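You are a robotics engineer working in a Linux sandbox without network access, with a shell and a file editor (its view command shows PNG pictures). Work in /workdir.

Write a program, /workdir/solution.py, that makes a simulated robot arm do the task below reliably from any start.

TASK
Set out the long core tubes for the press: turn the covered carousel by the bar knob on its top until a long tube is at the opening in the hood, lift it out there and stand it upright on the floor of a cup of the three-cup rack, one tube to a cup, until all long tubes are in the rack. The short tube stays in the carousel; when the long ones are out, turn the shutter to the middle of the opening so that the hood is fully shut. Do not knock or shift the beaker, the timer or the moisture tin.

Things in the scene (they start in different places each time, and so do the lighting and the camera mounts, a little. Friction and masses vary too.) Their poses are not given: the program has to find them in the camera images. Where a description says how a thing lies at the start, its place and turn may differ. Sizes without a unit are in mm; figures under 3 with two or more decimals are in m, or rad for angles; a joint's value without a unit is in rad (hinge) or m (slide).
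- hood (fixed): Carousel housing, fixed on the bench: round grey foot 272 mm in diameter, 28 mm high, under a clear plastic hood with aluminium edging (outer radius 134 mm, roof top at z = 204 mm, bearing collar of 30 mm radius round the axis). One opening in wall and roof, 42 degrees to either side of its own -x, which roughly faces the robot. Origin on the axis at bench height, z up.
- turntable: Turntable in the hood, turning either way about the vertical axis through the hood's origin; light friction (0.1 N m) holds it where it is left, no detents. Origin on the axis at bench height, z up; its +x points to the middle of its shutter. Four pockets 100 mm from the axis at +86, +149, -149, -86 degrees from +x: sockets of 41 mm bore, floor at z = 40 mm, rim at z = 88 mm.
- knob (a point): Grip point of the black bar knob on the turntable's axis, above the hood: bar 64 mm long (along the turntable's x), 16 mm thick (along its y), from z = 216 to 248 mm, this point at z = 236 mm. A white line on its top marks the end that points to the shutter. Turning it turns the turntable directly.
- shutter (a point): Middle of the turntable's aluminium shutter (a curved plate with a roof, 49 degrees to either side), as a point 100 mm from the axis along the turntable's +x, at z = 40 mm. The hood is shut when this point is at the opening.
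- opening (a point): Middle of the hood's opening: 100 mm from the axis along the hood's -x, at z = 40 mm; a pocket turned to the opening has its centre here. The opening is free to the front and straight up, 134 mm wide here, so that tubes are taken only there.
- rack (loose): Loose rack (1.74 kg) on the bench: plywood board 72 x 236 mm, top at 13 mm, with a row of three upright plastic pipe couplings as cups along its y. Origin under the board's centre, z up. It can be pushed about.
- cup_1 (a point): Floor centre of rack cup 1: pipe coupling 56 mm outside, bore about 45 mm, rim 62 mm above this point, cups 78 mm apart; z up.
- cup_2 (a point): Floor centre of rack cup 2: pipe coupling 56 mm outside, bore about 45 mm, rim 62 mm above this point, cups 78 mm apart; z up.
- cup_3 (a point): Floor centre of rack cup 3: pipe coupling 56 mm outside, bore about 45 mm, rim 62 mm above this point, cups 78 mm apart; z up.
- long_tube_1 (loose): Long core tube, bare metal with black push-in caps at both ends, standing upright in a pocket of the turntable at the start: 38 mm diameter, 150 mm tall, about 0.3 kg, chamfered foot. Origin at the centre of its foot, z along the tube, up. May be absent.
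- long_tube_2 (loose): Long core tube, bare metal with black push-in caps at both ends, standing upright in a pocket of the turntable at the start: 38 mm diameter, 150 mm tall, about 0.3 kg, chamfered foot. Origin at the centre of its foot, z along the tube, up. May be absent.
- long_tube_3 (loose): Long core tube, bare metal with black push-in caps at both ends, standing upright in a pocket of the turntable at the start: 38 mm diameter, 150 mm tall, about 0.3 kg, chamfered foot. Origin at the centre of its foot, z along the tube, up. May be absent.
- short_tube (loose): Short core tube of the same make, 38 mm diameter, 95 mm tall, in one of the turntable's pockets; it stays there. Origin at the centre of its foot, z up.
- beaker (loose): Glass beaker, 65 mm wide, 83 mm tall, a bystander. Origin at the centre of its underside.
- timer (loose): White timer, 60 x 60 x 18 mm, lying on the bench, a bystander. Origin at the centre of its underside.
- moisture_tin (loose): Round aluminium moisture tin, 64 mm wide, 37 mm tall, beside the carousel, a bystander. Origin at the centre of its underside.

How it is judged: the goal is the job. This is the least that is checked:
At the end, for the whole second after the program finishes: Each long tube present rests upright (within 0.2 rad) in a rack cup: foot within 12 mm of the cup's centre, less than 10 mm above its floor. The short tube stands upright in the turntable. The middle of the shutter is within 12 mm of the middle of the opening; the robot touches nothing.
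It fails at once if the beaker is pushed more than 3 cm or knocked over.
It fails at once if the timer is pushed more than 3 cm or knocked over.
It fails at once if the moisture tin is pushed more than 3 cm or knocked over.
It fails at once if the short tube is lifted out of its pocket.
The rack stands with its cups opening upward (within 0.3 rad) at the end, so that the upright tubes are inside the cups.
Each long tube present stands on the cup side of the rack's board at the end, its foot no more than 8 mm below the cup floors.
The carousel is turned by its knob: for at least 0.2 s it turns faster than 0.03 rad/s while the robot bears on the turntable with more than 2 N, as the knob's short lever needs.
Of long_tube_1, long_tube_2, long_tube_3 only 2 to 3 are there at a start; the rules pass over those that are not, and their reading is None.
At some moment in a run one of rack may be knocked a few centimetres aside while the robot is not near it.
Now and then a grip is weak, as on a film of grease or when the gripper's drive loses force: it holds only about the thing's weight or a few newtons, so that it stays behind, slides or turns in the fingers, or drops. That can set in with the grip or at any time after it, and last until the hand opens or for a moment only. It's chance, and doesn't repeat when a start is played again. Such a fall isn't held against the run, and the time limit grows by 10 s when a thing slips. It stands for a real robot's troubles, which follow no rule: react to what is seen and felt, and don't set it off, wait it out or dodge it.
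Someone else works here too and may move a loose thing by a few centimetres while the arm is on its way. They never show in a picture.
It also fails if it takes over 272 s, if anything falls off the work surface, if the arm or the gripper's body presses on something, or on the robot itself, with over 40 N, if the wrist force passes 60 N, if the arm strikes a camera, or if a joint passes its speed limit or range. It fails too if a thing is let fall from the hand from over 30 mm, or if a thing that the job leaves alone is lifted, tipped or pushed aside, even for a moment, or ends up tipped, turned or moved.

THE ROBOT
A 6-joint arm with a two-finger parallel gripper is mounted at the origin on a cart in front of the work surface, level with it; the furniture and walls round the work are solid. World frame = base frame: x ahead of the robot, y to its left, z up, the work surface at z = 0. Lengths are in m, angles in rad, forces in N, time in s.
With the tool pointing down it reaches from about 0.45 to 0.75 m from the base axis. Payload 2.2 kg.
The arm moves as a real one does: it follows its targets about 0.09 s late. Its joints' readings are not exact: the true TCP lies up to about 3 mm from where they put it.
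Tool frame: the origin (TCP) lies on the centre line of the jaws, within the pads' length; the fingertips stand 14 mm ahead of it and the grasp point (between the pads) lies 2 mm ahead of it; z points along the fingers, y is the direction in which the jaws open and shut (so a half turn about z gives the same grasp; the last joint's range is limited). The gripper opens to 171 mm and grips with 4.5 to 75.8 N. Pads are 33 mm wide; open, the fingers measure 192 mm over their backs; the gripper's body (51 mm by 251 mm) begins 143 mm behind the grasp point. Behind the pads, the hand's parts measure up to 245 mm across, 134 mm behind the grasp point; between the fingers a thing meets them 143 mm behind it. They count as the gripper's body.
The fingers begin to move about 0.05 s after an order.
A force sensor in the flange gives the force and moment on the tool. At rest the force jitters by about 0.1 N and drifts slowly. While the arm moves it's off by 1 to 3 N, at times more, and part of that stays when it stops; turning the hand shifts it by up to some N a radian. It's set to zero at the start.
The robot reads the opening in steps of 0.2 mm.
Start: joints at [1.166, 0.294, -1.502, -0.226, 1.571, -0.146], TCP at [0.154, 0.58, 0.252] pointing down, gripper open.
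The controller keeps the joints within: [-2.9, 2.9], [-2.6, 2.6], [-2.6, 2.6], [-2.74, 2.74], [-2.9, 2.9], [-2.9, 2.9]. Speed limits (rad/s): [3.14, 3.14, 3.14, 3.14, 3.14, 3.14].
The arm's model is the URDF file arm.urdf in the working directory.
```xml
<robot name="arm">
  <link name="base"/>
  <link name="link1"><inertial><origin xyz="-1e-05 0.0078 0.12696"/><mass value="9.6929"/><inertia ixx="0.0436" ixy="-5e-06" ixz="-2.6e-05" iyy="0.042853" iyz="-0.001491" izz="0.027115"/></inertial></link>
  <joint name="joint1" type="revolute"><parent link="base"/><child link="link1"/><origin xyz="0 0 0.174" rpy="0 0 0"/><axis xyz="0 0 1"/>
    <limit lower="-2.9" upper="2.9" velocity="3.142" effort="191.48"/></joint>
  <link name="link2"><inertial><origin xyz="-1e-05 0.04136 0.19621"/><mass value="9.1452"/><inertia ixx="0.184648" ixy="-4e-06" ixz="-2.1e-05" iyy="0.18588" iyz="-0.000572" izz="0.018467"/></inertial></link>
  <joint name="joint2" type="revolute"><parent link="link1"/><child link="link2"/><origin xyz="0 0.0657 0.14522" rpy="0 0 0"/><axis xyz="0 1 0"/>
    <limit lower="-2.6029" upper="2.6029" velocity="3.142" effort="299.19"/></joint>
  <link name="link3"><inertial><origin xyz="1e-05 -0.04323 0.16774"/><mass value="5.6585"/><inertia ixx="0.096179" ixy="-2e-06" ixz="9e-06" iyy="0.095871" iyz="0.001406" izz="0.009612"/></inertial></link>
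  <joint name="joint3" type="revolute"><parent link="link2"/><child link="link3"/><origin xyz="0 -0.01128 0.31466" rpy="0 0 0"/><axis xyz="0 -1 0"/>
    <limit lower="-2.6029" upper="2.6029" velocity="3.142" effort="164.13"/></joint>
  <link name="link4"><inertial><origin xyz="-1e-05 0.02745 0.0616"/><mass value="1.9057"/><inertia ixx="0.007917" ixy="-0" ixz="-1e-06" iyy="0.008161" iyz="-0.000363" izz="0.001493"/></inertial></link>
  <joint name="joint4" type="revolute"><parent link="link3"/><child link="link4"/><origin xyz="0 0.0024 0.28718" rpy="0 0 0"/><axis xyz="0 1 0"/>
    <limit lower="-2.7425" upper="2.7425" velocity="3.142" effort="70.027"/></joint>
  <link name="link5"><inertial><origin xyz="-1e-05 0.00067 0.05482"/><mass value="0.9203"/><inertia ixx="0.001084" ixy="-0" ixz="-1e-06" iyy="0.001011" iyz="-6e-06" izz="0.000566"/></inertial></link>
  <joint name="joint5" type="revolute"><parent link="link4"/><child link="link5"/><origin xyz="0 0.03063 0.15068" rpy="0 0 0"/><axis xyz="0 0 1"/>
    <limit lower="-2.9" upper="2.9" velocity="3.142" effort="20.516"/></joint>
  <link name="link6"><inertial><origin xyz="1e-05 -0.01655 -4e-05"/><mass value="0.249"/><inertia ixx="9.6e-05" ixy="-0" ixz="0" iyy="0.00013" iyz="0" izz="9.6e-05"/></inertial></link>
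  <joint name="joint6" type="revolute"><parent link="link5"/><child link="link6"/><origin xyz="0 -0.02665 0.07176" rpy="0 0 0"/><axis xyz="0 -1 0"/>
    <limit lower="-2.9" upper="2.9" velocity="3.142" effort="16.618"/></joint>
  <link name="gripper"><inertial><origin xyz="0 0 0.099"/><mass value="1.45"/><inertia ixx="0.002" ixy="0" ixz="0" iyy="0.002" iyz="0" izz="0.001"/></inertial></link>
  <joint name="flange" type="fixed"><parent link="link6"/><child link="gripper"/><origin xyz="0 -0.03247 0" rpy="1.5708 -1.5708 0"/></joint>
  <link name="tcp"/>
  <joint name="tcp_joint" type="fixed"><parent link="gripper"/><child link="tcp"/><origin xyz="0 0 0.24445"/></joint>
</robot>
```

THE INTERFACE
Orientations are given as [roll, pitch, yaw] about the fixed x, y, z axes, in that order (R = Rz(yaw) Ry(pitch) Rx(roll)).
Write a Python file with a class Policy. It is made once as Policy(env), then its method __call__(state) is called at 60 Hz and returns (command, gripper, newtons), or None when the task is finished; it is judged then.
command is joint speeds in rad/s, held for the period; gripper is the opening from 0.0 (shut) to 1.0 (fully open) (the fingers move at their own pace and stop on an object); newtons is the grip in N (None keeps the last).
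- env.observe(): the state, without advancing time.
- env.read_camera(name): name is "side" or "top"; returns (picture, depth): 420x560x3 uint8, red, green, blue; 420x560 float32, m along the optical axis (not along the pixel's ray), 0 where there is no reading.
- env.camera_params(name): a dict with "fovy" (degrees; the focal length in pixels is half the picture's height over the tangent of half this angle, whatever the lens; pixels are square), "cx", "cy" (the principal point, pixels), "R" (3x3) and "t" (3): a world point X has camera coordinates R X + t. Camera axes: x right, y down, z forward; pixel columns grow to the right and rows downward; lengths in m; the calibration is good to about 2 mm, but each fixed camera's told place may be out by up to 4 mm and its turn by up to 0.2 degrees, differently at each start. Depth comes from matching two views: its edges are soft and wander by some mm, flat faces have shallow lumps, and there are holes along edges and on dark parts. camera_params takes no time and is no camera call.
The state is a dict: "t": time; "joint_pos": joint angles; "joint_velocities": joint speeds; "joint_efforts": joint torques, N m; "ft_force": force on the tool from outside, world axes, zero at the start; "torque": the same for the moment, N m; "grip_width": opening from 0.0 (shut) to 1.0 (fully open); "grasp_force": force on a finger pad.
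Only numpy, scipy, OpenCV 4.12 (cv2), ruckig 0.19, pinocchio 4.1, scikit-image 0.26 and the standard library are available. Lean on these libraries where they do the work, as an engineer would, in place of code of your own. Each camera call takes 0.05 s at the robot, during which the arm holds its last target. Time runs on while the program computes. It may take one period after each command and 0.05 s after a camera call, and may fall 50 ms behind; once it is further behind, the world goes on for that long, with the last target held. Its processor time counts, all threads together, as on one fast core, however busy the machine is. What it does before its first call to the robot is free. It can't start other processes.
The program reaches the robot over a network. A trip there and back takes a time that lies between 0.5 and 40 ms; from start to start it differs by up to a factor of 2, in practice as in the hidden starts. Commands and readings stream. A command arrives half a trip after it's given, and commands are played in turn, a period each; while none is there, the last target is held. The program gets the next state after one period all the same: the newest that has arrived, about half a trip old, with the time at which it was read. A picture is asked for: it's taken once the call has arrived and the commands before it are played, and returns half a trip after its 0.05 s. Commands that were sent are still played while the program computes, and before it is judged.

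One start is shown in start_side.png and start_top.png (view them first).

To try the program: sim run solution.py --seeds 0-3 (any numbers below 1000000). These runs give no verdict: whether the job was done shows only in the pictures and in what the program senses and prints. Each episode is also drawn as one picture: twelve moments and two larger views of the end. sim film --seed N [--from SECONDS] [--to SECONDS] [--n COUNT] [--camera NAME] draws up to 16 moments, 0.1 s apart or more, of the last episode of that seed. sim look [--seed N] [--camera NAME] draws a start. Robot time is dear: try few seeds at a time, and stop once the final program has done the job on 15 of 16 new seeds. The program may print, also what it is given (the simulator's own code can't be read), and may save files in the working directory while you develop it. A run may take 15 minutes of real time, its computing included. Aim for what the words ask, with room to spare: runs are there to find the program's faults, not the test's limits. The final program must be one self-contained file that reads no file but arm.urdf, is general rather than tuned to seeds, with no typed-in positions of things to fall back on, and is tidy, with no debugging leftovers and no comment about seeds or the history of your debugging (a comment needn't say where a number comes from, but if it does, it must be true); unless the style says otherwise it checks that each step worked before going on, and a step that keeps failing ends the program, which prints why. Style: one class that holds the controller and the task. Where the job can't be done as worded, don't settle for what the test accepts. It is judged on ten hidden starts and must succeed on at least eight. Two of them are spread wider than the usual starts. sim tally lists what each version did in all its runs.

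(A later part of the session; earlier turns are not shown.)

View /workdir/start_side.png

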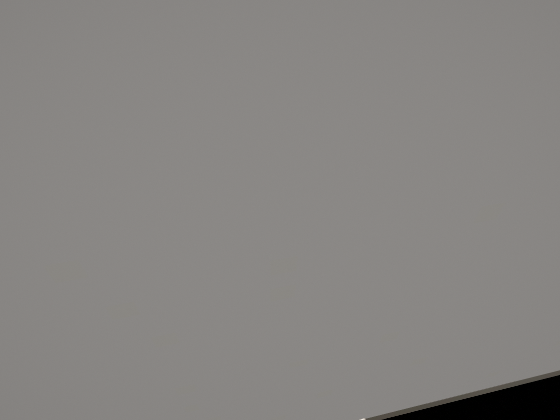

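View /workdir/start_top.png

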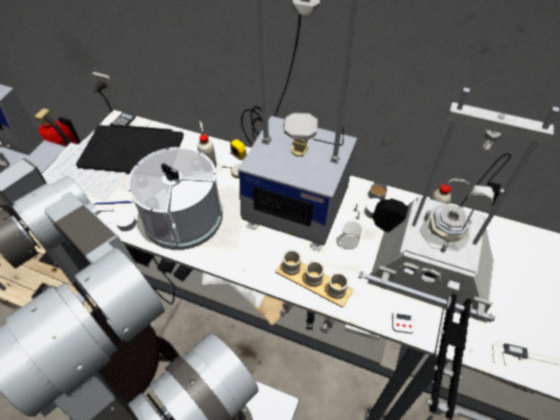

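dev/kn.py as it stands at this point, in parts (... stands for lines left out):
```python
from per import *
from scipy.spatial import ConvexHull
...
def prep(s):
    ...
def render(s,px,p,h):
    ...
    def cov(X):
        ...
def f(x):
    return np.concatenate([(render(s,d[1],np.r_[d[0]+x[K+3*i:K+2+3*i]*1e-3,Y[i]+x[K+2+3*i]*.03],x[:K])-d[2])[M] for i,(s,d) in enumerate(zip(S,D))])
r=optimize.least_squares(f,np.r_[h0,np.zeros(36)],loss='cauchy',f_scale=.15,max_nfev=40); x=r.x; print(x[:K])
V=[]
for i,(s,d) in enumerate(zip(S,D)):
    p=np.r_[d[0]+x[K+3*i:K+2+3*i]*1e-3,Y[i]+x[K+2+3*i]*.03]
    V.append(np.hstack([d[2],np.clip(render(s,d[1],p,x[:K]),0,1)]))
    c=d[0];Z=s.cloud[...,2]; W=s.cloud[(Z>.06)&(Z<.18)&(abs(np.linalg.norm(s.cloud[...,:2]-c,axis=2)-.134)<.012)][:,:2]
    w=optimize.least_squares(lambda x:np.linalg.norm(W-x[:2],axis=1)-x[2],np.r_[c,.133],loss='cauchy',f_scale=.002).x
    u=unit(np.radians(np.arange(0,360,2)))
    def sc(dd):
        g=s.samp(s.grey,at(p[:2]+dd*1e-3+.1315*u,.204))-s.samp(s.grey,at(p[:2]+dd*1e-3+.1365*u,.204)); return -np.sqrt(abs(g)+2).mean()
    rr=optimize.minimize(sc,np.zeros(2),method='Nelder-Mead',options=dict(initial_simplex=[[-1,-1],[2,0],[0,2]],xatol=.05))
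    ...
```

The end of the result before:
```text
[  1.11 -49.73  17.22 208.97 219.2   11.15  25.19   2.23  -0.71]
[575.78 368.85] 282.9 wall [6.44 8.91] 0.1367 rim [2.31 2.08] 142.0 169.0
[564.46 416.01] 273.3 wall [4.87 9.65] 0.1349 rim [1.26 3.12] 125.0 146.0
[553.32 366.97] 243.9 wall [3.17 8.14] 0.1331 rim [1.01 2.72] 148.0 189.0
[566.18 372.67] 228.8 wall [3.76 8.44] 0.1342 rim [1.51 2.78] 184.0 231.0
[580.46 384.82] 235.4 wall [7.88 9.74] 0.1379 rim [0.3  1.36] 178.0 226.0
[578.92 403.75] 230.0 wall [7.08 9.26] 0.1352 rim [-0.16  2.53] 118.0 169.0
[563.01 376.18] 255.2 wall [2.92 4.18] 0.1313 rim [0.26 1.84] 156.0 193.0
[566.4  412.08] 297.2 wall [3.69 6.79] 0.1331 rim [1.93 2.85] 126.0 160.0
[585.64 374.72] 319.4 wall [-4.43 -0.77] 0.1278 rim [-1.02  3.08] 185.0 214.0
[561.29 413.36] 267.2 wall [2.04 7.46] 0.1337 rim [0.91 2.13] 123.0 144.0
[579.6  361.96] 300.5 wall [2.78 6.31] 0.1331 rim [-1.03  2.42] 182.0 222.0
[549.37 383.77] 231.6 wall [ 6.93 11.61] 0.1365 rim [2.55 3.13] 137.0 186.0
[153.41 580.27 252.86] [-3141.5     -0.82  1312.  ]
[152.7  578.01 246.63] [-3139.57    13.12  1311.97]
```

```bash
cd /workdir; cat > solution.py <<'E'
"""Move the long core tubes from the covered carousel to the rack, then shut the hood."""
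import os

import cv2
import numpy as np
import pinocchio as pin
from ruckig import (ControlInterface, InputParameter, OutputParameter, Result, Ruckig,
                    Synchronization)
from scipy import ndimage, optimize
from scipy.spatial import ConvexHull
from scipy.spatial.transform import Rotation

DT = 1 / 60
CAMERA = "top"
JAW_SPAN = 0.171
GRASP_AHEAD = 0.002

HOOD_RADIUS, ROOF_Z = 0.134, 0.204
OPENING_HALF, SHUTTER_HALF = np.radians(42), np.radians(49)
POCKET_ANGLES = np.radians([86, 149, 211, 274])
POCKET_CIRCLE, POCKET_FLOOR = 0.100, 0.040
KNOB_GRIP_Z, KNOB_THICKNESS = 0.241, 0.016
TUBE_LENGTH, TUBE_RADIUS = 0.150, 0.019
CUP_PITCH, CUP_FLOOR, CUP_RIM = 0.078, 0.013, 0.075
HOLD_HEIGHT = 0.117
CARRY_FOOT_Z = 0.130
TRAVEL_Z = 0.300

CELL, GRID_ORIGIN, GRID_SHAPE = 0.003, np.array([0.1, -0.75]), (280, 500)


def unit(angle):
    return np.stack([np.cos(angle), np.sin(angle)], -1)


def bearing(xy):
    return np.arctan2(xy[1], xy[0])


def wrap(angle, period=2 * np.pi):
    return (angle + period / 2) % period - period / 2


def at_height(xy, z):
    return np.concatenate([xy, np.broadcast_to(z, xy.shape[:-1])[..., None]], -1)


class TaskFailed(Exception):
    pass


class Policy:
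    def __init__(self, env):
        self.env = env
        self.model = pin.buildModelFromUrdf("arm.urdf")
        self.data = self.model.createData()
        self.tcp_frame = self.model.getFrameId("tcp")
        self.state = env.observe()
        self.q = np.array(self.state["joint_pos"], float)
        self.sent = self.q.copy()
        self.trim = np.zeros(6)
        self.pose = self._pose_of(self.q)
        self.home = self.pose.copy()
        self.opening, self.newtons = 1.0, 20.0
        params = env.camera_params(CAMERA)
        self.cam_rot = np.array(params["R"])
        self.eye = -self.cam_rot.T @ params["t"]
        self.centre_px = np.array([params["cx"], params["cy"]])
        self.focal = 210 / np.tan(np.radians(params["fovy"]) / 2)
        v, u = np.mgrid[:420, :560]
        self.rays = np.dstack([(np.dstack([u, v]) - self.centre_px) / self.focal, np.ones(u.shape)])
        self.task = self._task()

    def __call__(self, state):
        self.state = state
        try:
            return next(self.task, None)
        except TaskFailed as reason:
            print("Stopped:", reason)
            return None

    # ---- task
    def _task(self):
        self._look()
        self._level_camera()
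        self._look()
        self.hood, self.table_yaw = self._fit_knob(self._find_hood())
        self.open_dir = bearing(-self.hood)
        self.offset = np.zeros(2)
        self.knob_planes = []
        self.cups = self._find_rack()
        print("hood", self.hood, np.degrees(self.table_yaw), "cups", self.cups)
        self.home[2:] = TRAVEL_Z, self.home[3], 0
        yield from self._move(self.home)
        yield from self._settle()
        pockets = POCKET_ANGLES if wrap(self.open_dir - self.table_yaw) > 0 else POCKET_ANGLES[::-1]
        placed = 0
        for pocket in pockets:
            yield from self._present(pocket)
            xy = self.hood + POCKET_CIRCLE * unit(self.table_yaw + pocket)
            top = self._top_height(xy)
            print("pocket", np.degrees(pocket), top)
            if top > 0.165:
                yield from self._pick(xy, self.table_yaw + pocket)
                yield from self._place(placed)
                placed += 1
        yield from self._present(0)

    def _present(self, angle):
        yield from self._turn_knob(wrap(self.open_dir - angle - self.table_yaw))
        yield from self._move(self.home)
        yield from self._wait(0.2)
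        self._look()
        xy, yaw = self._fit_knob(self.hood)
        print("knob seen", (xy - self.hood) * 1e3, np.degrees(wrap(yaw - self.table_yaw)))
        print("opening", self._fit_opening())

    def _turn_knob(self, turn):
        xy = self.hood + self.offset
        neutral = bearing(xy)
        yaw = neutral + wrap(self.table_yaw + turn / 2 - neutral, np.pi) - turn / 2
        self._grip(0.05, 20)
        yield from self._move([*xy, TRAVEL_Z, yaw, 0])
        yield from self._settle()
        if (yield from self._move([*xy, KNOB_GRIP_Z, yaw, 0], speed=0.06, stop=self._blocked(12))):
            raise TaskFailed("knob blocked")
        yield from self._settle()
        bias = yield from self._mean_force()
        yield from self._close(15, bias)
        self._grip(0, 35)
        yield from self._wait(0.4, bias)
        self._note_knob()
        yield from self._move([*self.pose[:3], yaw + turn, 0], spin=0.7, comply=bias)
        yield from self._wait(0.5, bias)
        self._note_knob()
        self.table_yaw += turn
        self._grip(0.05)
        yield from self._wait(0.5)
        yield from self._move([*self.pose[:2], TRAVEL_Z, *self.pose[3:]])

    def _note_knob(self):
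        pose = self._pose_of(self.state["joint_pos"])
        normal = unit(pose[3] + np.pi / 2)
        self.knob_planes.append([*normal, normal @ (pose[:2] - self.hood)])
        rows = np.vstack([self.knob_planes, 0.1 * np.eye(2, 3)])
        self.offset = np.linalg.lstsq(rows[:, :2], rows[:, 2], rcond=None)[0]
        print("offset", self.offset * 1e3, (rows[:-2, :2] @ self.offset - rows[:-2, 2]) * 1e3, self._width())

    def _pick(self, xy, azimuth):
        xy = xy + self.offset
        yaw = wrap(azimuth + np.pi)
        self._grip(0.06, 20)
        yield from self._move([*xy, TRAVEL_Z, yaw, 0])
        yield from self._move([*xy, 0.225, yaw, 0])
        yield from self._settle()
        if (yield from self._move([*xy, POCKET_FLOOR + HOLD_HEIGHT, yaw, 0], speed=0.06, stop=self._blocked(12))):
            raise TaskFailed("tube blocked")
        yield from self._settle()
        bias = yield from self._mean_force()
        yield from self._close(20, bias)
        self._grip(0, 60)
        yield from self._wait(0.4, bias)
        print("tube", self._width(), (self.pose[:2] - xy) * 1e3)
        z = CARRY_FOOT_Z + HOLD_HEIGHT
        yield from self._move([*self.pose[:2], z, yaw, 0], speed=0.08, stop=self._blocked(25))
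        yield from self._move([*(self.hood + self.offset + 0.165 * unit(self.open_dir + 0.2)), z, yaw, 0], speed=0.15)

    def _place(self, index):
        self._look()
        self.cups = self._find_rack()
        cup = self.cups[index]
        yaw = wrap(bearing(self.cups[2] - self.cups[0]) + np.pi / 2, np.pi)
        z = CARRY_FOOT_Z + HOLD_HEIGHT
        yield from self._move([*(cup + self.offset), z, yaw, 0], speed=0.15)
        yield from self._settle()
        self._look()
        again, score = self._fit_cup(cup)
        print("cup", cup, (again - cup) * 1e3, score)
        xy = cup + self.offset
        yield from self._move([*xy, CUP_RIM + 0.01 + HOLD_HEIGHT, yaw, 0], speed=0.06, stop=self._blocked(6))
        yield from self._settle()
        bias = yield from self._mean_force()
        yield from self._move([*xy, CUP_FLOOR - 0.008 + HOLD_HEIGHT, yaw, 0], speed=0.02, stop=self._blocked(6), comply=bias)
        yield from self._wait(0.3)
        print("foot", self._pose_of(self.state["joint_pos"])[2] - HOLD_HEIGHT, (self.pose[:2] - xy) * 1e3, self.state["ft_force"] - bias)
        self._grip(0.055)
        yield from self._wait(0.5)
        yield from self._move([*self.pose[:2], TRAVEL_Z, *self.pose[3:]])

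    # ---- motion
    def _pose_of(self, q):
        pin.framesForwardKinematics(self.model, self.data, np.asarray(q, float))
        frame = self.data.oMf[self.tcp_frame]
        rot = frame.rotation
        return np.array([*frame.translation, np.arctan2(rot[0, 1], -rot[1, 1]), np.arctan2(-rot[2, 0], -rot[2, 2])])

    def _solve(self, pose, q):
        rot = pin.rpy.rpyToMatrix(np.pi, pose[4], pose[3])
        for _ in range(3):
            jac = pin.computeFrameJacobian(self.model, self.data, q, self.tcp_frame, pin.LOCAL_WORLD_ALIGNED)
            frame = pin.updateFramePlacement(self.model, self.data, self.tcp_frame)
            error = np.r_[pose[:3] - frame.translation, pin.log3(rot @ frame.rotation.T)]
            q = q + np.linalg.solve(jac, error)
        return q

    def _command(self):
        self.q = self._solve(self.pose, self.q)
        speed = np.clip((self.q + self.trim - self.sent) / DT, -2.5, 2.5)
        self.sent = self.sent + speed * DT
        return speed, self.opening, self.newtons

    def _give_way(self, bias):
        if bias is None:
            return np.zeros(2)
        force = (self.state["ft_force"] - bias)[:2]
        size = np.linalg.norm(force)
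        return force / max(size, 1e-6) * np.clip(size - 1.0, 0, 30) * 0.0005 * DT

    def _move(self, goal, speed=0.35, spin=1.5, stop=None, comply=None):
        planner, now, step = Ruckig(5, DT), InputParameter(5), OutputParameter(5)
        now.current_position, now.target_position = self.pose, np.asarray(goal, float)
        now.max_velocity = [speed] * 3 + [spin] * 2
        now.max_acceleration = [0.8] * 3 + [3.0] * 2
        now.max_jerk = [6.0] * 3 + [25.0] * 2
        now.synchronization = Synchronization.Phase
        stopped, result = False, Result.Working
        while result == Result.Working:
            if stop and not stopped and stop():
                stopped = True
                now.control_interface = ControlInterface.Velocity
                now.max_acceleration = [2.0] * 3 + [8.0] * 2
                now.max_jerk = [60.0] * 3 + [200.0] * 2
            result = planner.update(now, step)
            self.pose = self.pose + np.subtract(step.new_position, now.current_position)
            self.pose[:2] += self._give_way(comply)
            step.pass_to_input(now)
            yield self._command()
        return stopped

    def _wait(self, seconds, comply=None):
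        for _ in range(round(seconds / DT)):
            self.pose[:2] += self._give_way(comply)
            yield self._command()

    def _settle(self):
        yield from self._wait(0.3)
        for _ in range(20):
            self.trim += 0.07 * (self.q - self.state["joint_pos"])
            yield self._command()

    def _mean_force(self):
        samples = []
        for _ in range(8):
            yield self._command()
            samples.append(self.state["ft_force"])
        return np.mean(samples, 0)

    def _blocked(self, limit):
        bias = np.array(self.state["ft_force"])
        return lambda: np.linalg.norm(self.state["ft_force"] - bias) > limit

    def _width(self):
        return self.state["grip_width"] * JAW_SPAN

    def _grip(self, width, newtons=None):
        self.opening, self.newtons = width / JAW_SPAN, newtons or self.newtons

    def _close(self, newtons, bias):
        self._grip(0, newtons)
        yield from self._wait(0.3, bias)
        for _ in range(15):
            before = self._width()
            yield from self._wait(0.15, bias)
            if before - self._width() < 0.0005:
                return

    # ---- vision
    def _look(self, frames=4):
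        pictures, depths = zip(*(self.env.read_camera(CAMERA) for _ in range(frames)))
        self.rgb = np.mean(pictures, 0, dtype=np.float32)
        self.grey = self.rgb.mean(2)
        readings = np.count_nonzero(depths, axis=0)
        self.depth = np.where(readings > 0, np.sum(depths, 0) / np.maximum(readings, 1), np.nan)
        self._build_cloud()

    def _build_cloud(self):
        self.cloud = (self.rays * self.depth[..., None]) @ self.cam_rot + self.eye

    def _level_camera(self):
        bench = (abs(self.cloud[..., 2]) < 0.015) & (self.cloud[..., 0] > 0.3) & (np.linalg.norm(self.cloud, axis=2) < 0.9)
        points = self.cloud[bench][::3]
        terms = at_height(points[:, :2], 1.0)
        slope = optimize.least_squares(lambda c: terms @ c - points[:, 2], np.zeros(3), loss="cauchy", f_scale=0.002).x
        self.cam_rot = self.cam_rot @ Rotation.from_rotvec([slope[1], -slope[0], 0]).as_matrix()
        self._build_cloud()
        self.eye[2] -= np.median(self.cloud[bench][:, 2])
        self._build_cloud()

    def _project(self, points):
        local = (points - self.eye) @ self.cam_rot.T
        return local[..., :2] / local[..., 2:] * self.focal + self.centre_px

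    def _sample(self, image, points, order=1):
        px = self._project(points)
        return ndimage.map_coordinates(image, [px[..., 1], px[..., 0]], order=order, mode="nearest", prefilter=False)

    def _plan_view(self, low, high):
        points = self.cloud[(self.cloud[..., 2] > low) & (self.cloud[..., 2] < high)]
        cells = np.rint((points[:, :2] - GRID_ORIGIN) / CELL).astype(int)
        cells = cells[((cells >= 0) & (cells < GRID_SHAPE)).all(1)]
        grid = np.zeros(GRID_SHAPE, np.float32)
        np.add.at(grid, tuple(cells.T), 1)
        return grid

    def _top_height(self, xy):
        near = np.linalg.norm(self.cloud[..., :2] - xy, axis=2) < 0.026
        heights = np.sort(self.cloud[near][:, 2])
        return heights[-25] if len(heights) >= 25 else 0.0

    def _find_hood(self):
        roof = cv2.dilate(np.minimum(self._plan_view(ROOF_Z - 0.009, ROOF_Z + 0.007), 1), np.ones((2, 2)))
        radius = np.hypot(*np.mgrid[-56:57, -56:57]) * CELL
        disc, margin = radius < HOOD_RADIUS, (radius > 0.140) & (radius < 0.165)
        score = cv2.filter2D(roof, -1, (1.0 * disc - margin) / disc.sum(), borderType=cv2.BORDER_CONSTANT)
        return GRID_ORIGIN + CELL * np.array(np.unravel_index(score.argmax(), score.shape))

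    def _fit_knob(self, guess):
        window = np.dstack(np.mgrid[-16:17, -16:17][::-1])
        inside = np.linalg.norm(window, axis=2) < 16.5
        pixels = window + np.rint(self._project(at_height(guess, 0.232))).astype(int)
        patch = self.grey[pixels[..., 1], pixels[..., 0]][inside]
        black, light = np.percentile(patch, [3, 70])
        darkness = np.clip((light - patch) / (light - black), 0, 1)
        ring = 0.017 * unit(np.linspace(0, 2 * np.pi, 16, endpoint=False))

        def cover(points, shrink):
            edges = ConvexHull(self._project(points)).equations
            return np.clip(0.5 - shrink - (pixels @ edges[:, :2].T + edges[:, 2]).max(-1), 0, 1)

        def mismatch(knob):
            xy, along, across = knob[:2], unit(knob[2]), unit(knob[2] + np.pi / 2)

            def box(xs, half, zs):
                return np.array([[*(xy + x * along + y * across), z] for x in xs for y in (-half, half) for z in zs])
            bar = cover(box((-0.032, 0.032), 0.008, (0.216, 0.248)), 0.7)
            hub = cover(np.vstack([at_height(xy + ring, 0.209), at_height(xy + ring, 0.219)]), 0.7)
            mark = cover(box((0.011, 0.025), 0.0022, (0.248,)), 0)
            return ndimage.gaussian_filter(np.maximum(bar, hub) * (1 - mark), 1.1)[inside] - darkness

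        def refine(start):
            return optimize.least_squares(mismatch, start, x_scale=[0.001, 0.001, 0.03], loss="cauchy",
                                          f_scale=0.15, xtol=1e-4, max_nfev=20)
        rough = min(([*guess, yaw] for yaw in np.arange(0, np.pi, 0.2)), key=lambda k: np.sum(mismatch(np.array(k)) ** 2))
        first = refine(rough)
        best = min(first, refine(first.x + [0, 0, np.pi]), key=lambda fit: fit.cost)
        return best.x[:2], best.x[2]

    def _fit_opening(self):
        angles = self.open_dir + np.radians(np.arange(-100, 100, 0.5))
        roof = at_height(self.hood + np.linspace(0.06, 0.125, 14)[:, None, None] * unit(angles), ROOF_Z)
        height = self._sample(self.cloud[..., 2], roof, 0)
        gap = np.where(np.isnan(height), 0.5, height < 0.17).mean(0) > 0.5
        if not gap.any():
            return None
        return np.degrees(angles[gap][[0, -1]]) % 360

    def _find_rack(self):
        walls = np.minimum(cv2.GaussianBlur(self._plan_view(0.035, 0.085), (0, 0), 1), 0.8)
        radius = np.hypot(*np.mgrid[-14:15, -14:15]) * CELL
        ring, clear = abs(radius - 0.026) < 0.005, (radius < 0.014) | ((radius > 0.036) & (radius < 0.042))
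        cup = cv2.filter2D(walls, -1, ring / ring.sum() - clear / clear.sum())

        def best_row(yaw):
            di, dj = CUP_PITCH * unit(yaw) / CELL
            ends = [cv2.warpAffine(cup, np.float32([[1, 0, k * dj], [0, 1, k * di]]), GRID_SHAPE[::-1]) for k in (-1, 1)]
            score = cup + ends[0] + ends[1] + np.minimum(cup, np.minimum(*ends))
            return score.max(), yaw, np.unravel_index(score.argmax(), GRID_SHAPE)
        score, yaw, cell = max(map(best_row, np.radians(np.arange(0, 180, 3))))
        cups = GRID_ORIGIN + CELL * np.array(cell) + CUP_PITCH * np.outer([-1, 0, 1], unit(yaw))
        fits = [self._fit_cup(c) for c in cups]
        print("rack", score, [f[1] for f in fits])
        return np.array([f[0] for f in fits])

    def _fit_cup(self, guess):
        spokes = unit(np.radians(np.arange(0, 360, 6)))
        facing = spokes @ unit(bearing(self.eye[:2] - guess)) > 0.5
        smooth = ndimage.spline_filter(self.grey)

        def contrast(shift_mm):
            def ring(radius):
                return self._sample(smooth, at_height(guess + shift_mm / 1000 + radius * spokes, CUP_RIM), 3)
            return np.mean(ring(0.0253) - np.where(facing, ring(0.0309), ring(0.0197)))
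        fit = optimize.minimize(lambda shift: -contrast(shift), np.zeros(2), method="Nelder-Mead",
                                options={"initial_simplex": [[-1, -1], [2, 0], [0, 2]], "xatol": 0.05, "fatol": 0.05})
        return guess + fit.x / 1000, -fit.fun
E
cat > dev/tail.py <<'E'

import pickle, time, builtins
np.set_printoptions(precision=4, suppress=True, linewidth=200)
_P = Policy
class Policy(_P):
    def __init__(s, env):
        s.log=[]; s.looks=[]; s.msgs=[]
        global print
        def print(*a):
            builtins.print('%.1f'%s.state['t'],*a); s.msgs.append((s.state['t'],' '.join(map(str,a))))
        super().__init__(env)
    def _look(s,*a,**k):
        super()._look(*a,**k)
        s.looks.append(dict(t=s.state['t'],rgb=s.rgb.astype(np.float16),depth=s.depth.astype(np.float32),cam_rot=s.cam_rot.copy(),eye=s.eye.copy(),pose=s.pose.copy(),q=s.q.copy(),
            **{k:np.copy(getattr(s,k)) for k in('hood','table_yaw','open_dir','offset','cups') if hasattr(s,k)}))
    def __call__(s,st):
        try: r=super().__call__(st)
        except Exception:
            import traceback; builtins.print(traceback.format_exc()); r=None
        s.log.append(np.r_[st['t'],s.pose,s._pose_of(st['joint_pos']),st['ft_force'],st['torque'],st['grip_width']*.171,st['grasp_force'],s.opening*.171,s.newtons,st['joint_pos'],s.trim])
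        if r is None or st['t']>270:
            n='/workdir/dev/log/%d.pkl'%(time.time()*10%1e7); builtins.print(n)
            pickle.dump(dict(log=np.array(s.log),looks=s.looks,msgs=s.msgs,params=s.env.camera_params('top')),open(n,'wb')); return None
        return r
E
mkdir -p dev/log; cat > dev/go <<'E'
#!/bin/bash
cd /workdir; cat solution.py dev/tail.py $2 > dev/run.py; sim run dev/run.py --seeds $1
E
chmod +x dev/go; time dev/go 0; python -c "import matplotlib"
```

```text
seed 0: ran (15.32 s, 0.09 s of it while the program computed)
  peaks (forces smoothed over 0.04 s; joint_speed as a share of its limit): {'wrist_N': 61.55, 'joint_speed': 0.41}
  printed:
    0.0 rack 2.4116766 [np.float64(62.59008215801252), np.float64(66.05363825236137), np.float64(63.968674074649684)]
    0.0 hood [0.5754 0.3687] 282.9095709387778 cups [[ 0.4825 -0.0829]
     [ 0.485  -0.005 ]
     [ 0.4879  0.0729]]
    7.2 offset [0.8965 0.2061] [0.0092] 0.015890969548477425
    8.5 offset [0.5963 1.7596] [-0.0463  0.0583] 0.015890969548477425
    11.7 knob seen [0.1555 0.3433] 1.2325530797299595
    11.7 opening [191.6518 247.6518]
    11.7 pocket 274.0 0.1888854745270374
    15.3 Stopped: tube blocked
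    /workdir/dev/log/2230441.pkl
seed 0 drawn, picture: /workdir/pics/film_15_0.png
1 run

real	0m23.834s
user	0m0.045s
sys	0m0.006s
Traceback (most recent call last):
  File "<string>", line 1, in <module>
    import matplotlib
ModuleNotFoundError: No module named 'matplotlib'
```

View /workdir/pics/film_15_0.png

```bash
cd /workdir; cat > dev/lg.py <<'E'
import pickle,sys,glob,os,numpy as np
f=sys.argv[1] if sys.argv[1]!='-' else max(glob.glob('dev/log/*.pkl'),key=os.path.getmtime)
L=pickle.load(open(f if '/' in f else f'dev/log/{f}.pkl','rb'))['log']
a,b,st=float(sys.argv[2]),float(sys.argv[3]),int(sys.argv[4])
for r in L[(L[:,0]>=a)&(L[:,0]<=b)][::st]:
    print('%6.2f cmd %6.1f %6.1f %6.1f %6.1f %5.1f| err %5.1f %5.1f %5.1f %5.1f %4.1f| F %5.1f %5.1f %5.1f T %5.2f %5.2f %5.2f | w %5.1f f %4.1f (%3.0f %2.0f)'%(r[0],*r[1:4]*1e3,*np.degrees(r[4:6]),*(r[6:9]-r[1:4])*1e3,*(np.degrees(r[9:11]-r[4:6])+180)%360-180,*r[11:17],r[17]*1e3,r[18],r[19]*1e3,r[20]))
E
python dev/lg.py - 0 14.6 10;python dev/lg.py - 14.6 16 2;  sim film --seed 0 --from 5 --to 15.3 --n 6 --camera top
```

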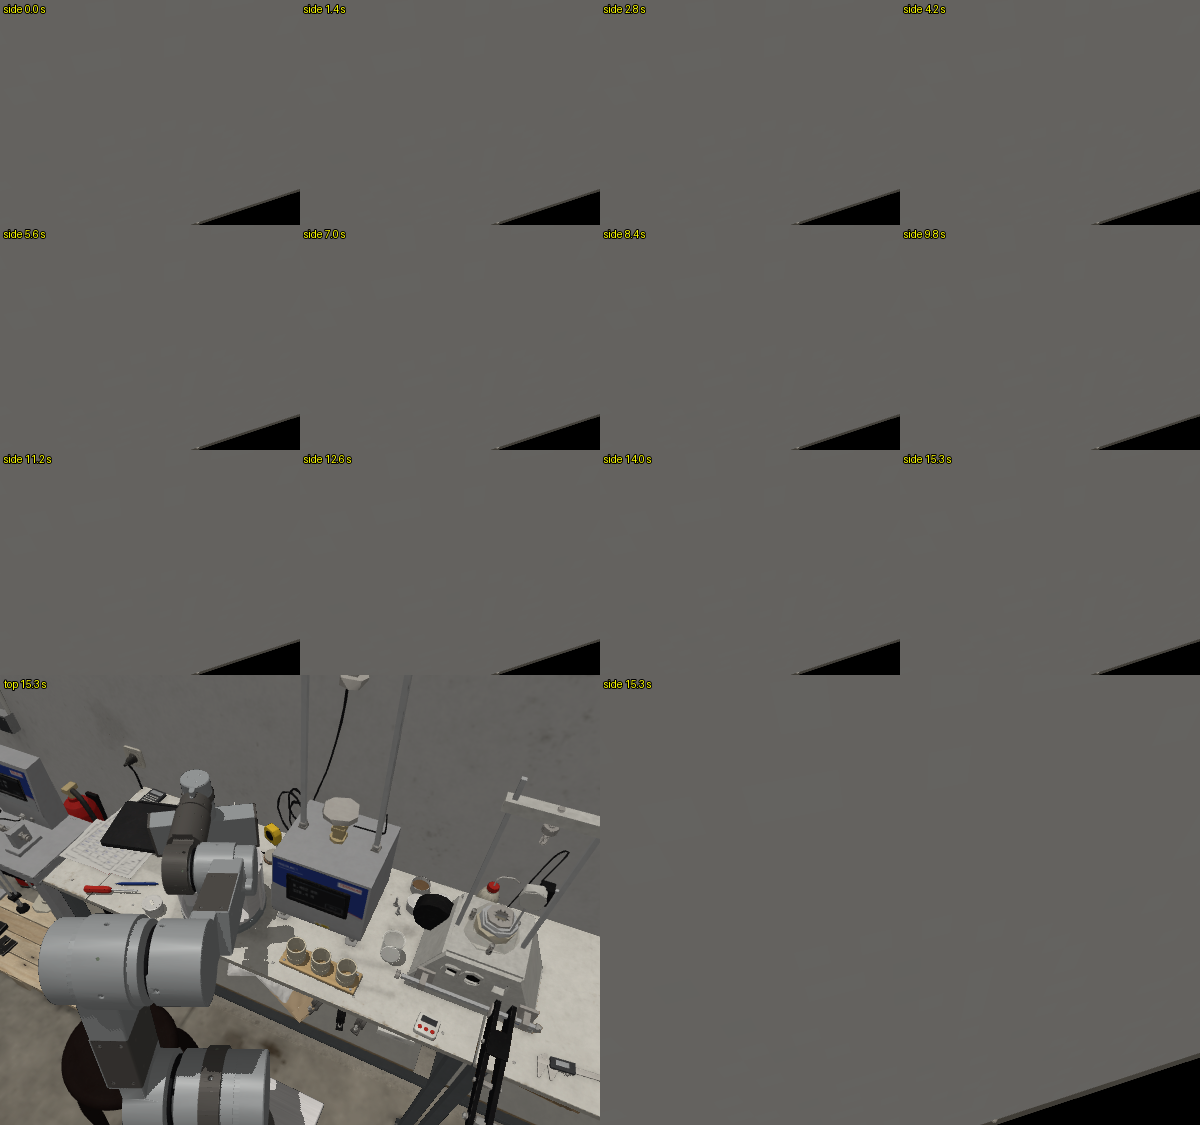

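```text
  0.00 cmd  152.7  578.0  246.6   75.2   0.8| err   0.0   0.0  -0.0   0.0  0.0| F   0.0   0.0   0.0 T -0.00 -0.00  0.00 | w 170.9 f  0.0 (171 20)
  0.71 cmd  152.7  578.0  252.6   75.2   0.7| err   0.1  -0.1  -5.4  -0.0  0.1| F  -0.7  -0.3  -1.2 T -0.02  0.02 -0.01 | w 170.9 f  0.0 (171 20)
  0.88 cmd  152.7  578.0  275.9   75.2   0.3| err   0.4   0.5 -13.9  -0.0 -0.1| F  -0.3   0.0  -2.0 T -0.01  0.03 -0.01 | w 170.9 f  0.0 (171 20)
  1.04 cmd  152.7  578.0  296.6   75.2   0.0| err   1.0   2.0  -5.6  -0.0 -0.6| F  -0.0   0.5   1.2 T -0.05  0.03  0.01 | w 170.9 f  0.0 (171 20)
  1.21 cmd  152.7  578.0  300.0   75.2   0.0| err   1.0   2.7   7.0   0.0 -1.0| F   0.2   0.5   1.4 T -0.03  0.02  0.01 | w 170.9 f  0.0 (171 20)
  1.38 cmd  152.7  578.0  300.0   75.2   0.0| err   0.4   1.4   5.5   0.0 -0.7| F  -0.0   0.3  -0.3 T -0.04  0.03 -0.01 | w 170.9 f  0.0 (171 20)
  1.54 cmd  152.7  578.0  300.0   75.2   0.0| err   0.4   1.3   5.3   0.0 -0.7| F   0.1   0.3  -0.5 T -0.05  0.03  0.00 | w 170.9 f  0.0 (171 20)
  1.71 cmd  152.7  578.0  300.0   75.2   0.0| err   0.5   1.4   4.4   0.0 -0.6| F   0.1   0.4   0.5 T -0.04  0.04 -0.01 | w 170.9 f  0.0 (171 20)
  1.88 cmd  152.7  578.0  300.0   75.2   0.0| err   0.1   0.1   0.1  -0.0 -0.0| F  -0.1   0.3  -0.2 T -0.00 -0.00 -0.01 | w 170.9 f  0.0 ( 50 20)
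  2.04 cmd  160.4  574.2  300.0   75.7   0.0| err  -7.0   3.7  -0.1  -0.4 -0.0| F  -0.7   0.9   0.3 T  0.06  0.10 -0.00 | w 160.3 f  0.0 ( 50 20)
  2.21 cmd  189.3  559.9  300.0   77.6   0.0| err -21.8  10.1  -1.2  -1.2  0.2| F  -3.5   0.9  -0.0 T  0.05  0.17 -0.00 | w 139.5 f  0.0 ( 50 20)
  2.38 cmd  239.5  535.0  300.0   80.9   0.0| err -35.3  17.1  -0.6  -2.1  0.1| F  -3.3   0.6   0.1 T  0.07  0.20  0.01 | w 118.5 f  0.0 ( 50 20)
  2.54 cmd  297.8  506.2  300.0   84.7   0.0| err -38.1  18.5  -0.2  -2.4  0.0| F  -3.4   0.1   0.2 T -0.01  0.06 -0.00 | w  97.3 f  0.0 ( 50 20)
  2.71 cmd  356.1  477.3  300.0   88.5   0.0| err -37.8  18.2   0.4  -2.5 -0.0| F  -2.3   1.2  -0.9 T -0.01  0.08 -0.00 | w  76.3 f  0.0 ( 50 20)
  2.88 cmd  414.5  448.4  300.0   92.3   0.0| err -37.9  18.1   0.2  -2.5 -0.0| F  -2.2  -0.4  -0.1 T -0.01  0.10  0.01 | w  55.1 f  0.0 ( 50 20)
  3.04 cmd  472.8  419.5  300.0   96.2   0.0| err -38.0  18.1  -0.1  -2.5 -0.0| F  -3.6   0.3   1.4 T  0.00  0.13 -0.00 | w  50.1 f  0.0 ( 50 20)
  3.21 cmd  527.1  392.6  300.0   99.7   0.0| err -34.2  16.2  -0.5  -2.3  0.0| F  -4.1  -0.9   0.1 T -0.03  0.10  0.01 | w  50.0 f  0.0 ( 50 20)
  3.38 cmd  562.1  375.4  300.0  102.0   0.0| err -19.7   8.4  -2.0  -1.6  0.1| F  -3.5  -1.3  -0.6 T -0.11  0.00 -0.01 | w  50.0 f  0.0 ( 50 20)
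  3.54 cmd  575.0  369.0  300.0  102.9   0.0| err  -5.2   1.0  -2.9  -0.7  0.1| F  -2.9  -0.9  -1.1 T -0.08  0.01 -0.01 | w  50.0 f  0.0 ( 50 20)
  3.71 cmd  575.4  368.7  300.0  102.9   0.0| err   0.0  -0.9  -2.1  -0.1  0.0| F  -4.8  -0.6  -0.5 T -0.03  0.18  0.01 | w  50.0 f  0.0 ( 50 20)
  3.88 cmd  575.4  368.7  300.0  102.9   0.0| err  -0.3  -0.1  -0.6   0.0 -0.0| F  -4.6  -0.4  -0.2 T -0.03  0.17 -0.00 | w  50.0 f  0.0 ( 50 20)
  4.04 cmd  575.4  368.7  300.0  102.9   0.0| err  -0.2   0.1  -0.0   0.0 -0.0| F  -4.6   0.1  -0.0 T -0.03  0.17  0.02 | w  50.0 f  0.0 ( 50 20)
  4.21 cmd  575.4  368.7  300.0  102.9   0.0| err  -0.0   0.2   0.4   0.0 -0.0| F  -4.6  -0.1  -0.1 T -0.02  0.18  0.01 | w  50.0 f  0.0 ( 50 20)
  4.38 cmd  575.4  368.7  298.4  102.9   0.0| err   0.0   0.1   2.0   0.0 -0.0| F  -4.5  -0.1  -0.2 T -0.02  0.17  0.00 | w  50.0 f  0.0 ( 50 20)
  4.54 cmd  575.4  368.7  289.0  102.9   0.0| err   0.8   0.5   8.1   0.0 -0.0| F  -4.2   0.5   1.2 T -0.00  0.15  0.01 | w  50.0 f  0.0 ( 50 20)
  4.71 cmd  575.4  368.7  279.0  102.9   0.0| err  -0.4  -0.4   4.8  -0.0  0.1| F  -4.7  -0.6   0.2 T -0.02  0.17  0.01 | w  50.0 f  0.0 ( 50 20)
  4.88 cmd  575.4  368.7  269.0  102.9   0.0| err   0.3  -0.2   6.3  -0.0  0.0| F  -4.6  -0.6   0.3 T -0.01  0.17  0.00 | w  50.0 f  0.0 ( 50 20)
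  5.04 cmd  575.4  368.7  259.0  102.9   0.0| err   0.2  -0.2   7.0  -0.0  0.0| F  -4.7  -0.7   0.2 T -0.03  0.16  0.01 | w  50.0 f  0.0 ( 50 20)
  5.21 cmd  575.4  368.7  249.0  102.9   0.0| err   0.3  -0.2   7.1  -0.0  0.0| F  -4.5  -0.8  -0.0 T -0.03  0.18  0.02 | w  50.0 f  0.0 ( 50 20)
  5.38 cmd  575.4  368.7  241.3  102.9   0.0| err   0.2  -0.3   4.1  -0.0  0.0| F  -4.6   0.3   0.4 T -0.02  0.16  0.00 | w  50.0 f  0.0 ( 50 20)
  5.54 cmd  575.4  368.7  241.0  102.9  -0.0| err  -0.3  -0.5  -1.3  -0.0  0.0| F  -4.5  -0.4  -0.8 T -0.03  0.15 -0.00 | w  50.0 f  0.0 ( 50 20)
  5.71 cmd  575.4  368.7  241.0  102.9  -0.0| err   0.1  -0.3  -0.8  -0.0  0.0| F  -4.4  -0.7  -0.3 T -0.05  0.16  0.01 | w  50.0 f  0.0 ( 50 20)
  5.88 cmd  575.4  368.7  241.0  102.9  -0.0| err   0.3  -0.2  -0.3  -0.0  0.0| F  -4.4  -0.2   0.3 T -0.01  0.17  0.01 | w  50.0 f  0.0 ( 50 20)
  6.04 cmd  575.4  368.7  241.0  102.9  -0.0| err   0.3  -0.2  -0.0  -0.0  0.0| F  -4.4  -0.1   0.1 T -0.02  0.17 -0.00 | w  50.0 f  0.0 ( 50 20)
  6.21 cmd  575.4  368.7  241.0  102.9  -0.0| err   0.2  -0.3   0.4  -0.0  0.0| F  -4.6  -0.1  -0.2 T -0.02  0.16  0.01 | w  50.0 f  0.0 ( 50 20)
  6.38 cmd  575.4  368.7  241.0  102.9  -0.0| err   0.1  -0.3   0.3  -0.0  0.0| F  -4.2   0.1  -0.4 T -0.03  0.17 -0.02 | w  43.1 f  0.0 (  0 15)
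  6.54 cmd  575.4  368.7  241.0  102.9  -0.0| err  -0.0  -0.1   0.3  -0.0  0.0| F  -4.6  -0.1  -0.0 T -0.02  0.15 -0.01 | w  22.8 f  0.0 (  0 15)
  6.71 cmd  576.2  369.0  241.0  102.9  -0.0| err   0.2  -0.6   0.5  -0.2  0.1| F   3.5   2.6  -6.9 T  0.58 -2.17 -0.42 | w  16.1 f 15.0 (  0 15)
  6.88 cmd  576.6  369.1  241.0  102.9  -0.0| err  -0.1  -0.6   0.4  -0.0  0.1| F  -2.3  -0.8  -4.0 T  0.03 -0.74  0.10 | w  15.9 f 35.0 (  0 35)
  7.04 cmd  576.6  369.0  241.0  102.9  -0.0| err  -0.2  -0.5   0.4   0.0  0.1| F  -3.9  -1.8  -3.2 T -0.31 -0.33  0.16 | w  15.9 f 35.0 (  0 35)
  7.21 cmd  576.6  368.9  241.0  102.9  -0.0| err  -0.1  -0.4   0.4   0.0  0.1| F  -5.5  -2.9  -2.2 T -0.59 -0.00  0.10 | w  15.9 f 35.0 (  0 35)
  7.38 cmd  576.6  368.7  241.0  104.0  -0.0| err  -0.1  -0.2   0.4  -1.0  0.1| F  -4.6  -3.3  -2.3 T -0.75 -0.04 -0.08 | w  15.9 f 35.0 (  0 35)
  7.54 cmd  576.6  368.6  241.0  109.2  -0.0| err  -0.0  -0.0   0.4  -3.7  0.1| F  -3.9  -2.4  -2.9 T -0.72 -0.29 -0.36 | w  15.9 f 35.0 (  0 35)
  7.71 cmd  576.6  368.4  241.0  115.6  -0.0| err   0.1   0.2   0.5  -4.0  0.0| F  -2.4  -1.2  -5.4 T -0.29 -1.03 -0.14 | w  15.9 f 35.0 (  0 35)
  7.88 cmd  576.9  368.4  241.0  118.5  -0.0| err   0.1   0.3   0.4  -1.5  0.0| F  -0.6  -0.2  -6.3 T -0.04 -1.54 -0.02 | w  15.9 f 35.0 (  0 35)
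  8.04 cmd  577.0  368.3  241.0  118.7  -0.0| err   0.0   0.4   0.4  -0.0  0.0| F  -2.4  -1.2  -4.3 T -0.23 -1.20 -0.12 | w  15.9 f 35.0 (  0 35)
  8.21 cmd  577.1  368.3  241.0  118.7  -0.0| err  -0.1   0.4   0.4   0.0  0.0| F  -2.9  -1.2  -4.0 T -0.25 -1.05 -0.08 | w  15.9 f 35.0 (  0 35)
  8.38 cmd  577.2  368.2  241.0  118.7  -0.0| err  -0.1   0.5   0.4   0.0 -0.0| F  -2.5  -0.6  -5.2 T -0.13 -1.17 -0.07 | w  15.9 f 35.0 (  0 35)
  8.54 cmd  577.3  368.2  241.0  118.7  -0.0| err  -0.2   0.5   0.4   0.0 -0.0| F  -3.2  -1.6  -2.3 T -0.21 -0.72 -0.05 | w  16.1 f  3.0 ( 50 35)
  8.71 cmd  577.3  368.2  241.0  118.7  -0.0| err  -0.5   1.2   1.0   0.1 -0.2| F  -6.7  -1.9   0.2 T -0.09  0.21 -0.01 | w  32.7 f  0.0 ( 50 35)
  8.88 cmd  577.3  368.2  241.0  118.7  -0.0| err  -0.2   0.8   1.2   0.1 -0.1| F  -7.0  -1.4  -0.1 T -0.07  0.25 -0.00 | w  48.7 f  0.0 ( 50 35)
  9.04 cmd  577.3  368.2  241.6  118.7  -0.0| err  -0.1   0.5   0.5   0.0 -0.0| F  -7.1  -1.3   0.4 T -0.07  0.24 -0.00 | w  50.0 f  0.0 ( 50 35)
  9.21 cmd  577.3  368.2  255.0  118.7  -0.0| err  -1.3  -0.2 -12.8   0.0 -0.0| F  -7.4  -1.8  -1.6 T -0.06  0.25  0.02 | w  50.0 f  0.0 ( 50 35)
  9.38 cmd  577.3  368.2  282.1  118.7  -0.0| err  -1.0  -0.2 -20.1   0.0 -0.0| F  -7.0  -1.4  -0.3 T -0.08  0.24 -0.01 | w  50.0 f  0.0 ( 50 35)
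  9.54 cmd  577.3  368.2  298.7  118.7  -0.0| err   0.7   0.6  -6.9   0.0 -0.0| F  -6.5  -1.2   0.1 T -0.07  0.23 -0.02 | w  50.0 f  0.0 ( 50 35)
  9.71 cmd  577.1  368.3  300.0  118.6  -0.0| err   0.9   0.6   2.8   0.0  0.0| F  -6.9  -1.4   1.1 T -0.07  0.24  0.01 | w  50.0 f  0.0 ( 50 35)
  9.88 cmd  567.7  373.0  300.0  117.7  -0.0| err   8.2  -5.1  -1.1   0.7  0.0| F  -5.8  -1.6   0.8 T -0.13  0.12 -0.00 | w  50.0 f  0.0 ( 50 35)
 10.04 cmd  536.5  388.3  300.0  114.5  -0.0| err  22.7 -12.5  -2.2   2.1  0.0| F  -5.1  -0.8  -0.2 T -0.13  0.08  0.01 | w  50.0 f  0.0 ( 50 35)
 10.21 cmd  484.6  414.0  300.0  109.2  -0.0| err  35.8 -18.8  -1.1   3.4  0.1| F  -5.8  -0.6  -0.2 T -0.13  0.08  0.01 | w  50.0 f  0.0 ( 50 35)
 10.38 cmd  426.3  442.8  300.0  103.2  -0.0| err  37.4 -19.2   0.2   3.8  0.0| F  -5.0  -1.0  -0.6 T -0.02  0.18  0.00 | w  50.0 f  0.0 ( 50 35)
 10.54 cmd  368.0  471.6  300.0   97.2  -0.0| err  37.2 -19.0   1.0   3.9 -0.0| F  -2.4  -0.9   0.9 T -0.03  0.15  0.01 | w  50.0 f  0.0 ( 50 35)
 10.71 cmd  309.6  500.4  300.0   91.2  -0.0| err  37.2 -19.1   1.1   3.9 -0.0| F  -2.7  -1.2   1.3 T -0.04  0.12 -0.00 | w  50.0 f  0.0 ( 50 35)
 10.88 cmd  251.3  529.3  300.0   85.3  -0.0| err  37.3 -19.2   1.3   3.9 -0.0| F  -2.6  -0.9  -0.1 T -0.01  0.09  0.00 | w  50.0 f  0.0 ( 50 35)
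 11.04 cmd  197.9  555.7  300.0   79.8  -0.0| err  32.5 -17.3   1.2   3.4 -0.0| F  -1.0  -0.9   0.3 T -0.04  0.12 -0.00 | w  50.0 f  0.0 ( 50 35)
 11.21 cmd  164.5  572.2  300.0   76.4  -0.0| err  18.1  -9.9   1.6   2.2 -0.1| F  -2.4   2.0  -0.8 T  0.04  0.17 -0.01 | w  50.0 f  0.0 ( 50 35)
 11.38 cmd  153.0  577.8  300.0   75.2  -0.0| err   3.7  -3.0   1.0   0.8 -0.1| F  -1.3  -0.0  -0.0 T  0.05  0.15 -0.00 | w  50.0 f  0.0 ( 50 35)
 11.54 cmd  152.7  578.0  300.0   75.2  -0.0| err  -0.4  -0.4   0.8   0.1 -0.1| F   0.3  -0.1  -0.3 T -0.02  0.00 -0.01 | w  50.0 f  0.0 ( 50 35)
 11.94 cmd  152.8  577.9  300.0   75.2  -0.0| err  -0.1  -0.1   0.4   0.0 -0.0| F   0.3   0.4  -0.0 T -0.03 -0.01  0.01 | w  50.0 f  0.0 ( 60 20)
 12.11 cmd  162.3  570.6  300.0   74.0  -0.0| err  -8.6   6.7   0.3   1.1 -0.0| F  -0.8   1.2   0.7 T  0.12  0.12  0.00 | w  58.8 f  0.0 ( 60 20)
 12.28 cmd  193.4  546.6  300.0   70.1  -0.0| err -23.2  17.2  -0.7   2.9  0.1| F  -1.5   2.2  -0.4 T  0.10  0.16 -0.00 | w  60.0 f  0.0 ( 60 20)
 12.44 cmd  245.3  506.6  300.0   63.6  -0.0| err -35.9  27.3   0.4   4.5 -0.0| F  -2.0   1.9   1.1 T  0.09  0.11 -0.01 | w  60.0 f  0.0 ( 60 20)
 12.61 cmd  303.6  461.6  300.0   56.2  -0.0| err -37.7  28.8   1.2   4.7 -0.1| F   1.1   1.4   0.4 T -0.05 -0.05 -0.01 | w  60.0 f  0.0 ( 60 20)
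 12.78 cmd  362.0  416.7  300.0   48.9  -0.0| err -37.6  28.6   1.6   4.6 -0.1| F   2.8  -0.8  -0.9 T -0.06 -0.10 -0.02 | w  60.0 f  0.0 ( 60 20)
 12.94 cmd  419.8  372.1  300.0   41.7  -0.0| err -37.4  28.0   1.7   4.5 -0.2| F   3.9  -2.1  -0.1 T -0.09 -0.11 -0.02 | w  60.0 f  0.0 ( 60 20)
 13.11 cmd  464.9  337.3  300.0   36.0  -0.0| err -26.6  19.6   1.6   3.3 -0.2| F   6.2  -2.5  -0.1 T -0.23 -0.28 -0.03 | w  60.0 f  0.0 ( 60 20)
 13.28 cmd  488.0  319.5  300.0   33.1  -0.0| err -11.9   7.8   0.6   1.4 -0.1| F   6.2  -3.5  -1.2 T -0.27 -0.30 -0.04 | w  60.0 f  0.0 ( 60 20)
 13.44 cmd  491.8  316.5  300.0   32.7  -0.0| err  -0.7  -0.4   0.2   0.0 -0.0| F   6.0  -3.5   0.1 T -0.21 -0.28 -0.05 | w  60.0 f  0.0 ( 60 20)
 13.61 cmd  491.8  316.5  295.4   32.7  -0.0| err  -0.4   0.1   5.2   0.0 -0.1| F   5.5  -3.3   0.2 T -0.14 -0.16 -0.04 | w  60.0 f  0.0 ( 60 20)
 13.78 cmd  491.8  316.5  271.6   32.7  -0.0| err   1.0   1.1  21.0   0.1 -0.4| F   5.5  -3.7   3.2 T -0.13 -0.19 -0.05 | w  60.0 f  0.0 ( 60 20)
 13.94 cmd  491.8  316.5  240.5   32.7  -0.0| err  -0.2   0.5  21.0   0.1 -0.1| F   4.5  -3.4   0.4 T -0.13 -0.17 -0.04 | w  60.0 f  0.0 ( 60 20)
 14.11 cmd  491.8  316.5  225.8   32.7  -0.0| err  -1.9  -0.3   5.7   0.0  0.3| F   5.7  -3.3  -0.7 T -0.15 -0.18 -0.04 | w  60.0 f  0.0 ( 60 20)
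 14.28 cmd  491.8  316.5  225.0   32.7  -0.0| err  -1.0   0.1  -0.5   0.0  0.1| F   5.5  -3.8  -0.5 T -0.14 -0.18 -0.04 | w  60.0 f  0.0 ( 60 20)
 14.44 cmd  491.8  316.5  225.0   32.7  -0.0| err  -0.4   0.4   0.1   0.0  0.0| F   5.7  -3.7  -0.7 T -0.16 -0.17 -0.04 | w  60.0 f  0.0 ( 60 20)
 14.61 cmd  491.8  316.5  225.0   32.7  -0.0| err  -0.3   0.4   0.2   0.0 -0.0| F   5.5  -3.8  -0.3 T -0.15 -0.17 -0.03 | w  60.0 f  0.0 ( 60 20)
 14.64 cmd  491.8  316.5  225.0   32.7  -0.0| err  -0.3   0.4   0.3   0.0 -0.0| F   5.5  -3.9  -0.6 T -0.16 -0.17 -0.06 | w  60.0 f  0.0 ( 60 20)
 14.68 cmd  491.8  316.5  225.0   32.7  -0.0| err  -0.1   0.4   0.5   0.0 -0.0| F   5.8  -3.4  -0.1 T -0.15 -0.20 -0.03 | w  60.0 f  0.0 ( 60 20)
 14.71 cmd  491.8  316.5  225.0   32.7  -0.0| err   0.1   0.3   0.7   0.0 -0.1| F   5.8  -3.4   0.3 T -0.13 -0.21 -0.04 | w  60.0 f  0.0 ( 60 20)
 14.74 cmd  491.8  316.5  225.0   32.7  -0.0| err   0.1   0.2   0.6   0.0 -0.0| F   5.6  -3.6  -0.2 T -0.16 -0.20 -0.06 | w  60.0 f  0.0 ( 60 20)
 14.78 cmd  491.8  316.5  225.0   32.7  -0.0| err   0.0   0.1   0.4   0.0 -0.0| F   5.9  -3.5  -0.2 T -0.14 -0.16 -0.04 | w  60.0 f  0.0 ( 60 20)
 14.81 cmd  491.8  316.5  225.0   32.7  -0.0| err   0.0  -0.0   0.3  -0.0 -0.0| F   5.9  -3.3  -0.2 T -0.14 -0.18 -0.02 | w  60.0 f  0.0 ( 60 20)
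 14.84 cmd  491.8  316.5  225.0   32.7  -0.0| err   0.1  -0.1   0.4  -0.0 -0.0| F   5.5  -3.6  -0.3 T -0.15 -0.18 -0.04 | w  60.0 f  0.0 ( 60 20)
 14.88 cmd  491.8  316.5  225.0   32.7  -0.0| err   0.3  -0.0   0.6  -0.0 -0.1| F   5.8  -3.7   0.0 T -0.17 -0.19 -0.04 | w  60.0 f  0.0 ( 60 20)
 14.91 cmd  491.8  316.5  224.7   32.7  -0.0| err   0.3  -0.0   0.9  -0.0 -0.1| F   5.7  -3.4   0.1 T -0.14 -0.20 -0.05 | w  60.0 f  0.0 ( 60 20)
 14.94 cmd  491.8  316.5  224.0   32.7  -0.0| err   0.3  -0.0   1.6  -0.0 -0.1| F   5.6  -3.8  -0.0 T -0.13 -0.18 -0.04 | w  60.0 f  0.0 ( 60 20)
 14.97 cmd  491.8  316.5  222.7   32.7  -0.0| err   0.3  -0.0   2.8  -0.0 -0.1| F   5.7  -3.4  -0.1 T -0.13 -0.18 -0.05 | w  60.0 f  0.0 ( 60 20)
 15.01 cmd  491.8  316.5  221.0   32.7  -0.0| err   0.4  -0.0   4.5  -0.0 -0.1| F   5.3  -3.6   0.2 T -0.15 -0.17 -0.04 | w  60.0 f  0.0 ( 60 20)
 15.04 cmd  491.8  316.5  219.0   32.7  -0.0| err   0.6   0.1   6.2  -0.0 -0.2| F   5.2  -3.6   0.6 T -0.16 -0.17 -0.03 | w  60.0 f  0.0 ( 60 20)
 15.07 cmd  491.8  316.5  217.0   32.7  -0.0| err   0.9   0.3   7.6  -0.0 -0.2| F   5.5  -3.4   1.7 T -0.15 -0.19 -0.04 | w  60.0 f  0.0 ( 60 20)
 15.11 cmd  491.8  316.5  215.0   32.7  -0.0| err   1.0   0.3   8.1  -0.0 -0.2| F   5.6  -3.0   1.7 T -0.12 -0.20 -0.05 | w  60.0 f  0.0 ( 60 20)
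 15.14 cmd  491.8  316.5  213.0   32.7  -0.0| err   0.9   0.2   7.9  -0.0 -0.2| F   4.9  -3.1   1.0 T -0.12 -0.20 -0.03 | w  60.0 f  0.0 ( 60 20)
 15.18 cmd  491.8  316.5  211.0   32.7  -0.0| err   0.4   0.0   7.2  -0.0 -0.1| F   5.7  -3.0   0.9 T -0.16 -0.19 -0.03 | w  60.0 f  0.0 ( 60 20)
 15.21 cmd  491.8  316.5  209.4   32.7  -0.0| err   0.6   0.1   7.6   0.2 -0.1| F -16.2 -17.5  32.7 T -3.09  7.16  1.10 | w  60.0 f 16.2 ( 60 20)
 15.24 cmd  491.8  316.5  209.1   32.7  -0.0| err   2.1   0.4   7.9   0.1 -0.5| F  -1.0 -11.1  27.0 T -1.65  2.43  0.18 | w  60.0 f 13.3 ( 60 20)
picture: /workdir/pics/part_0_0.png
```

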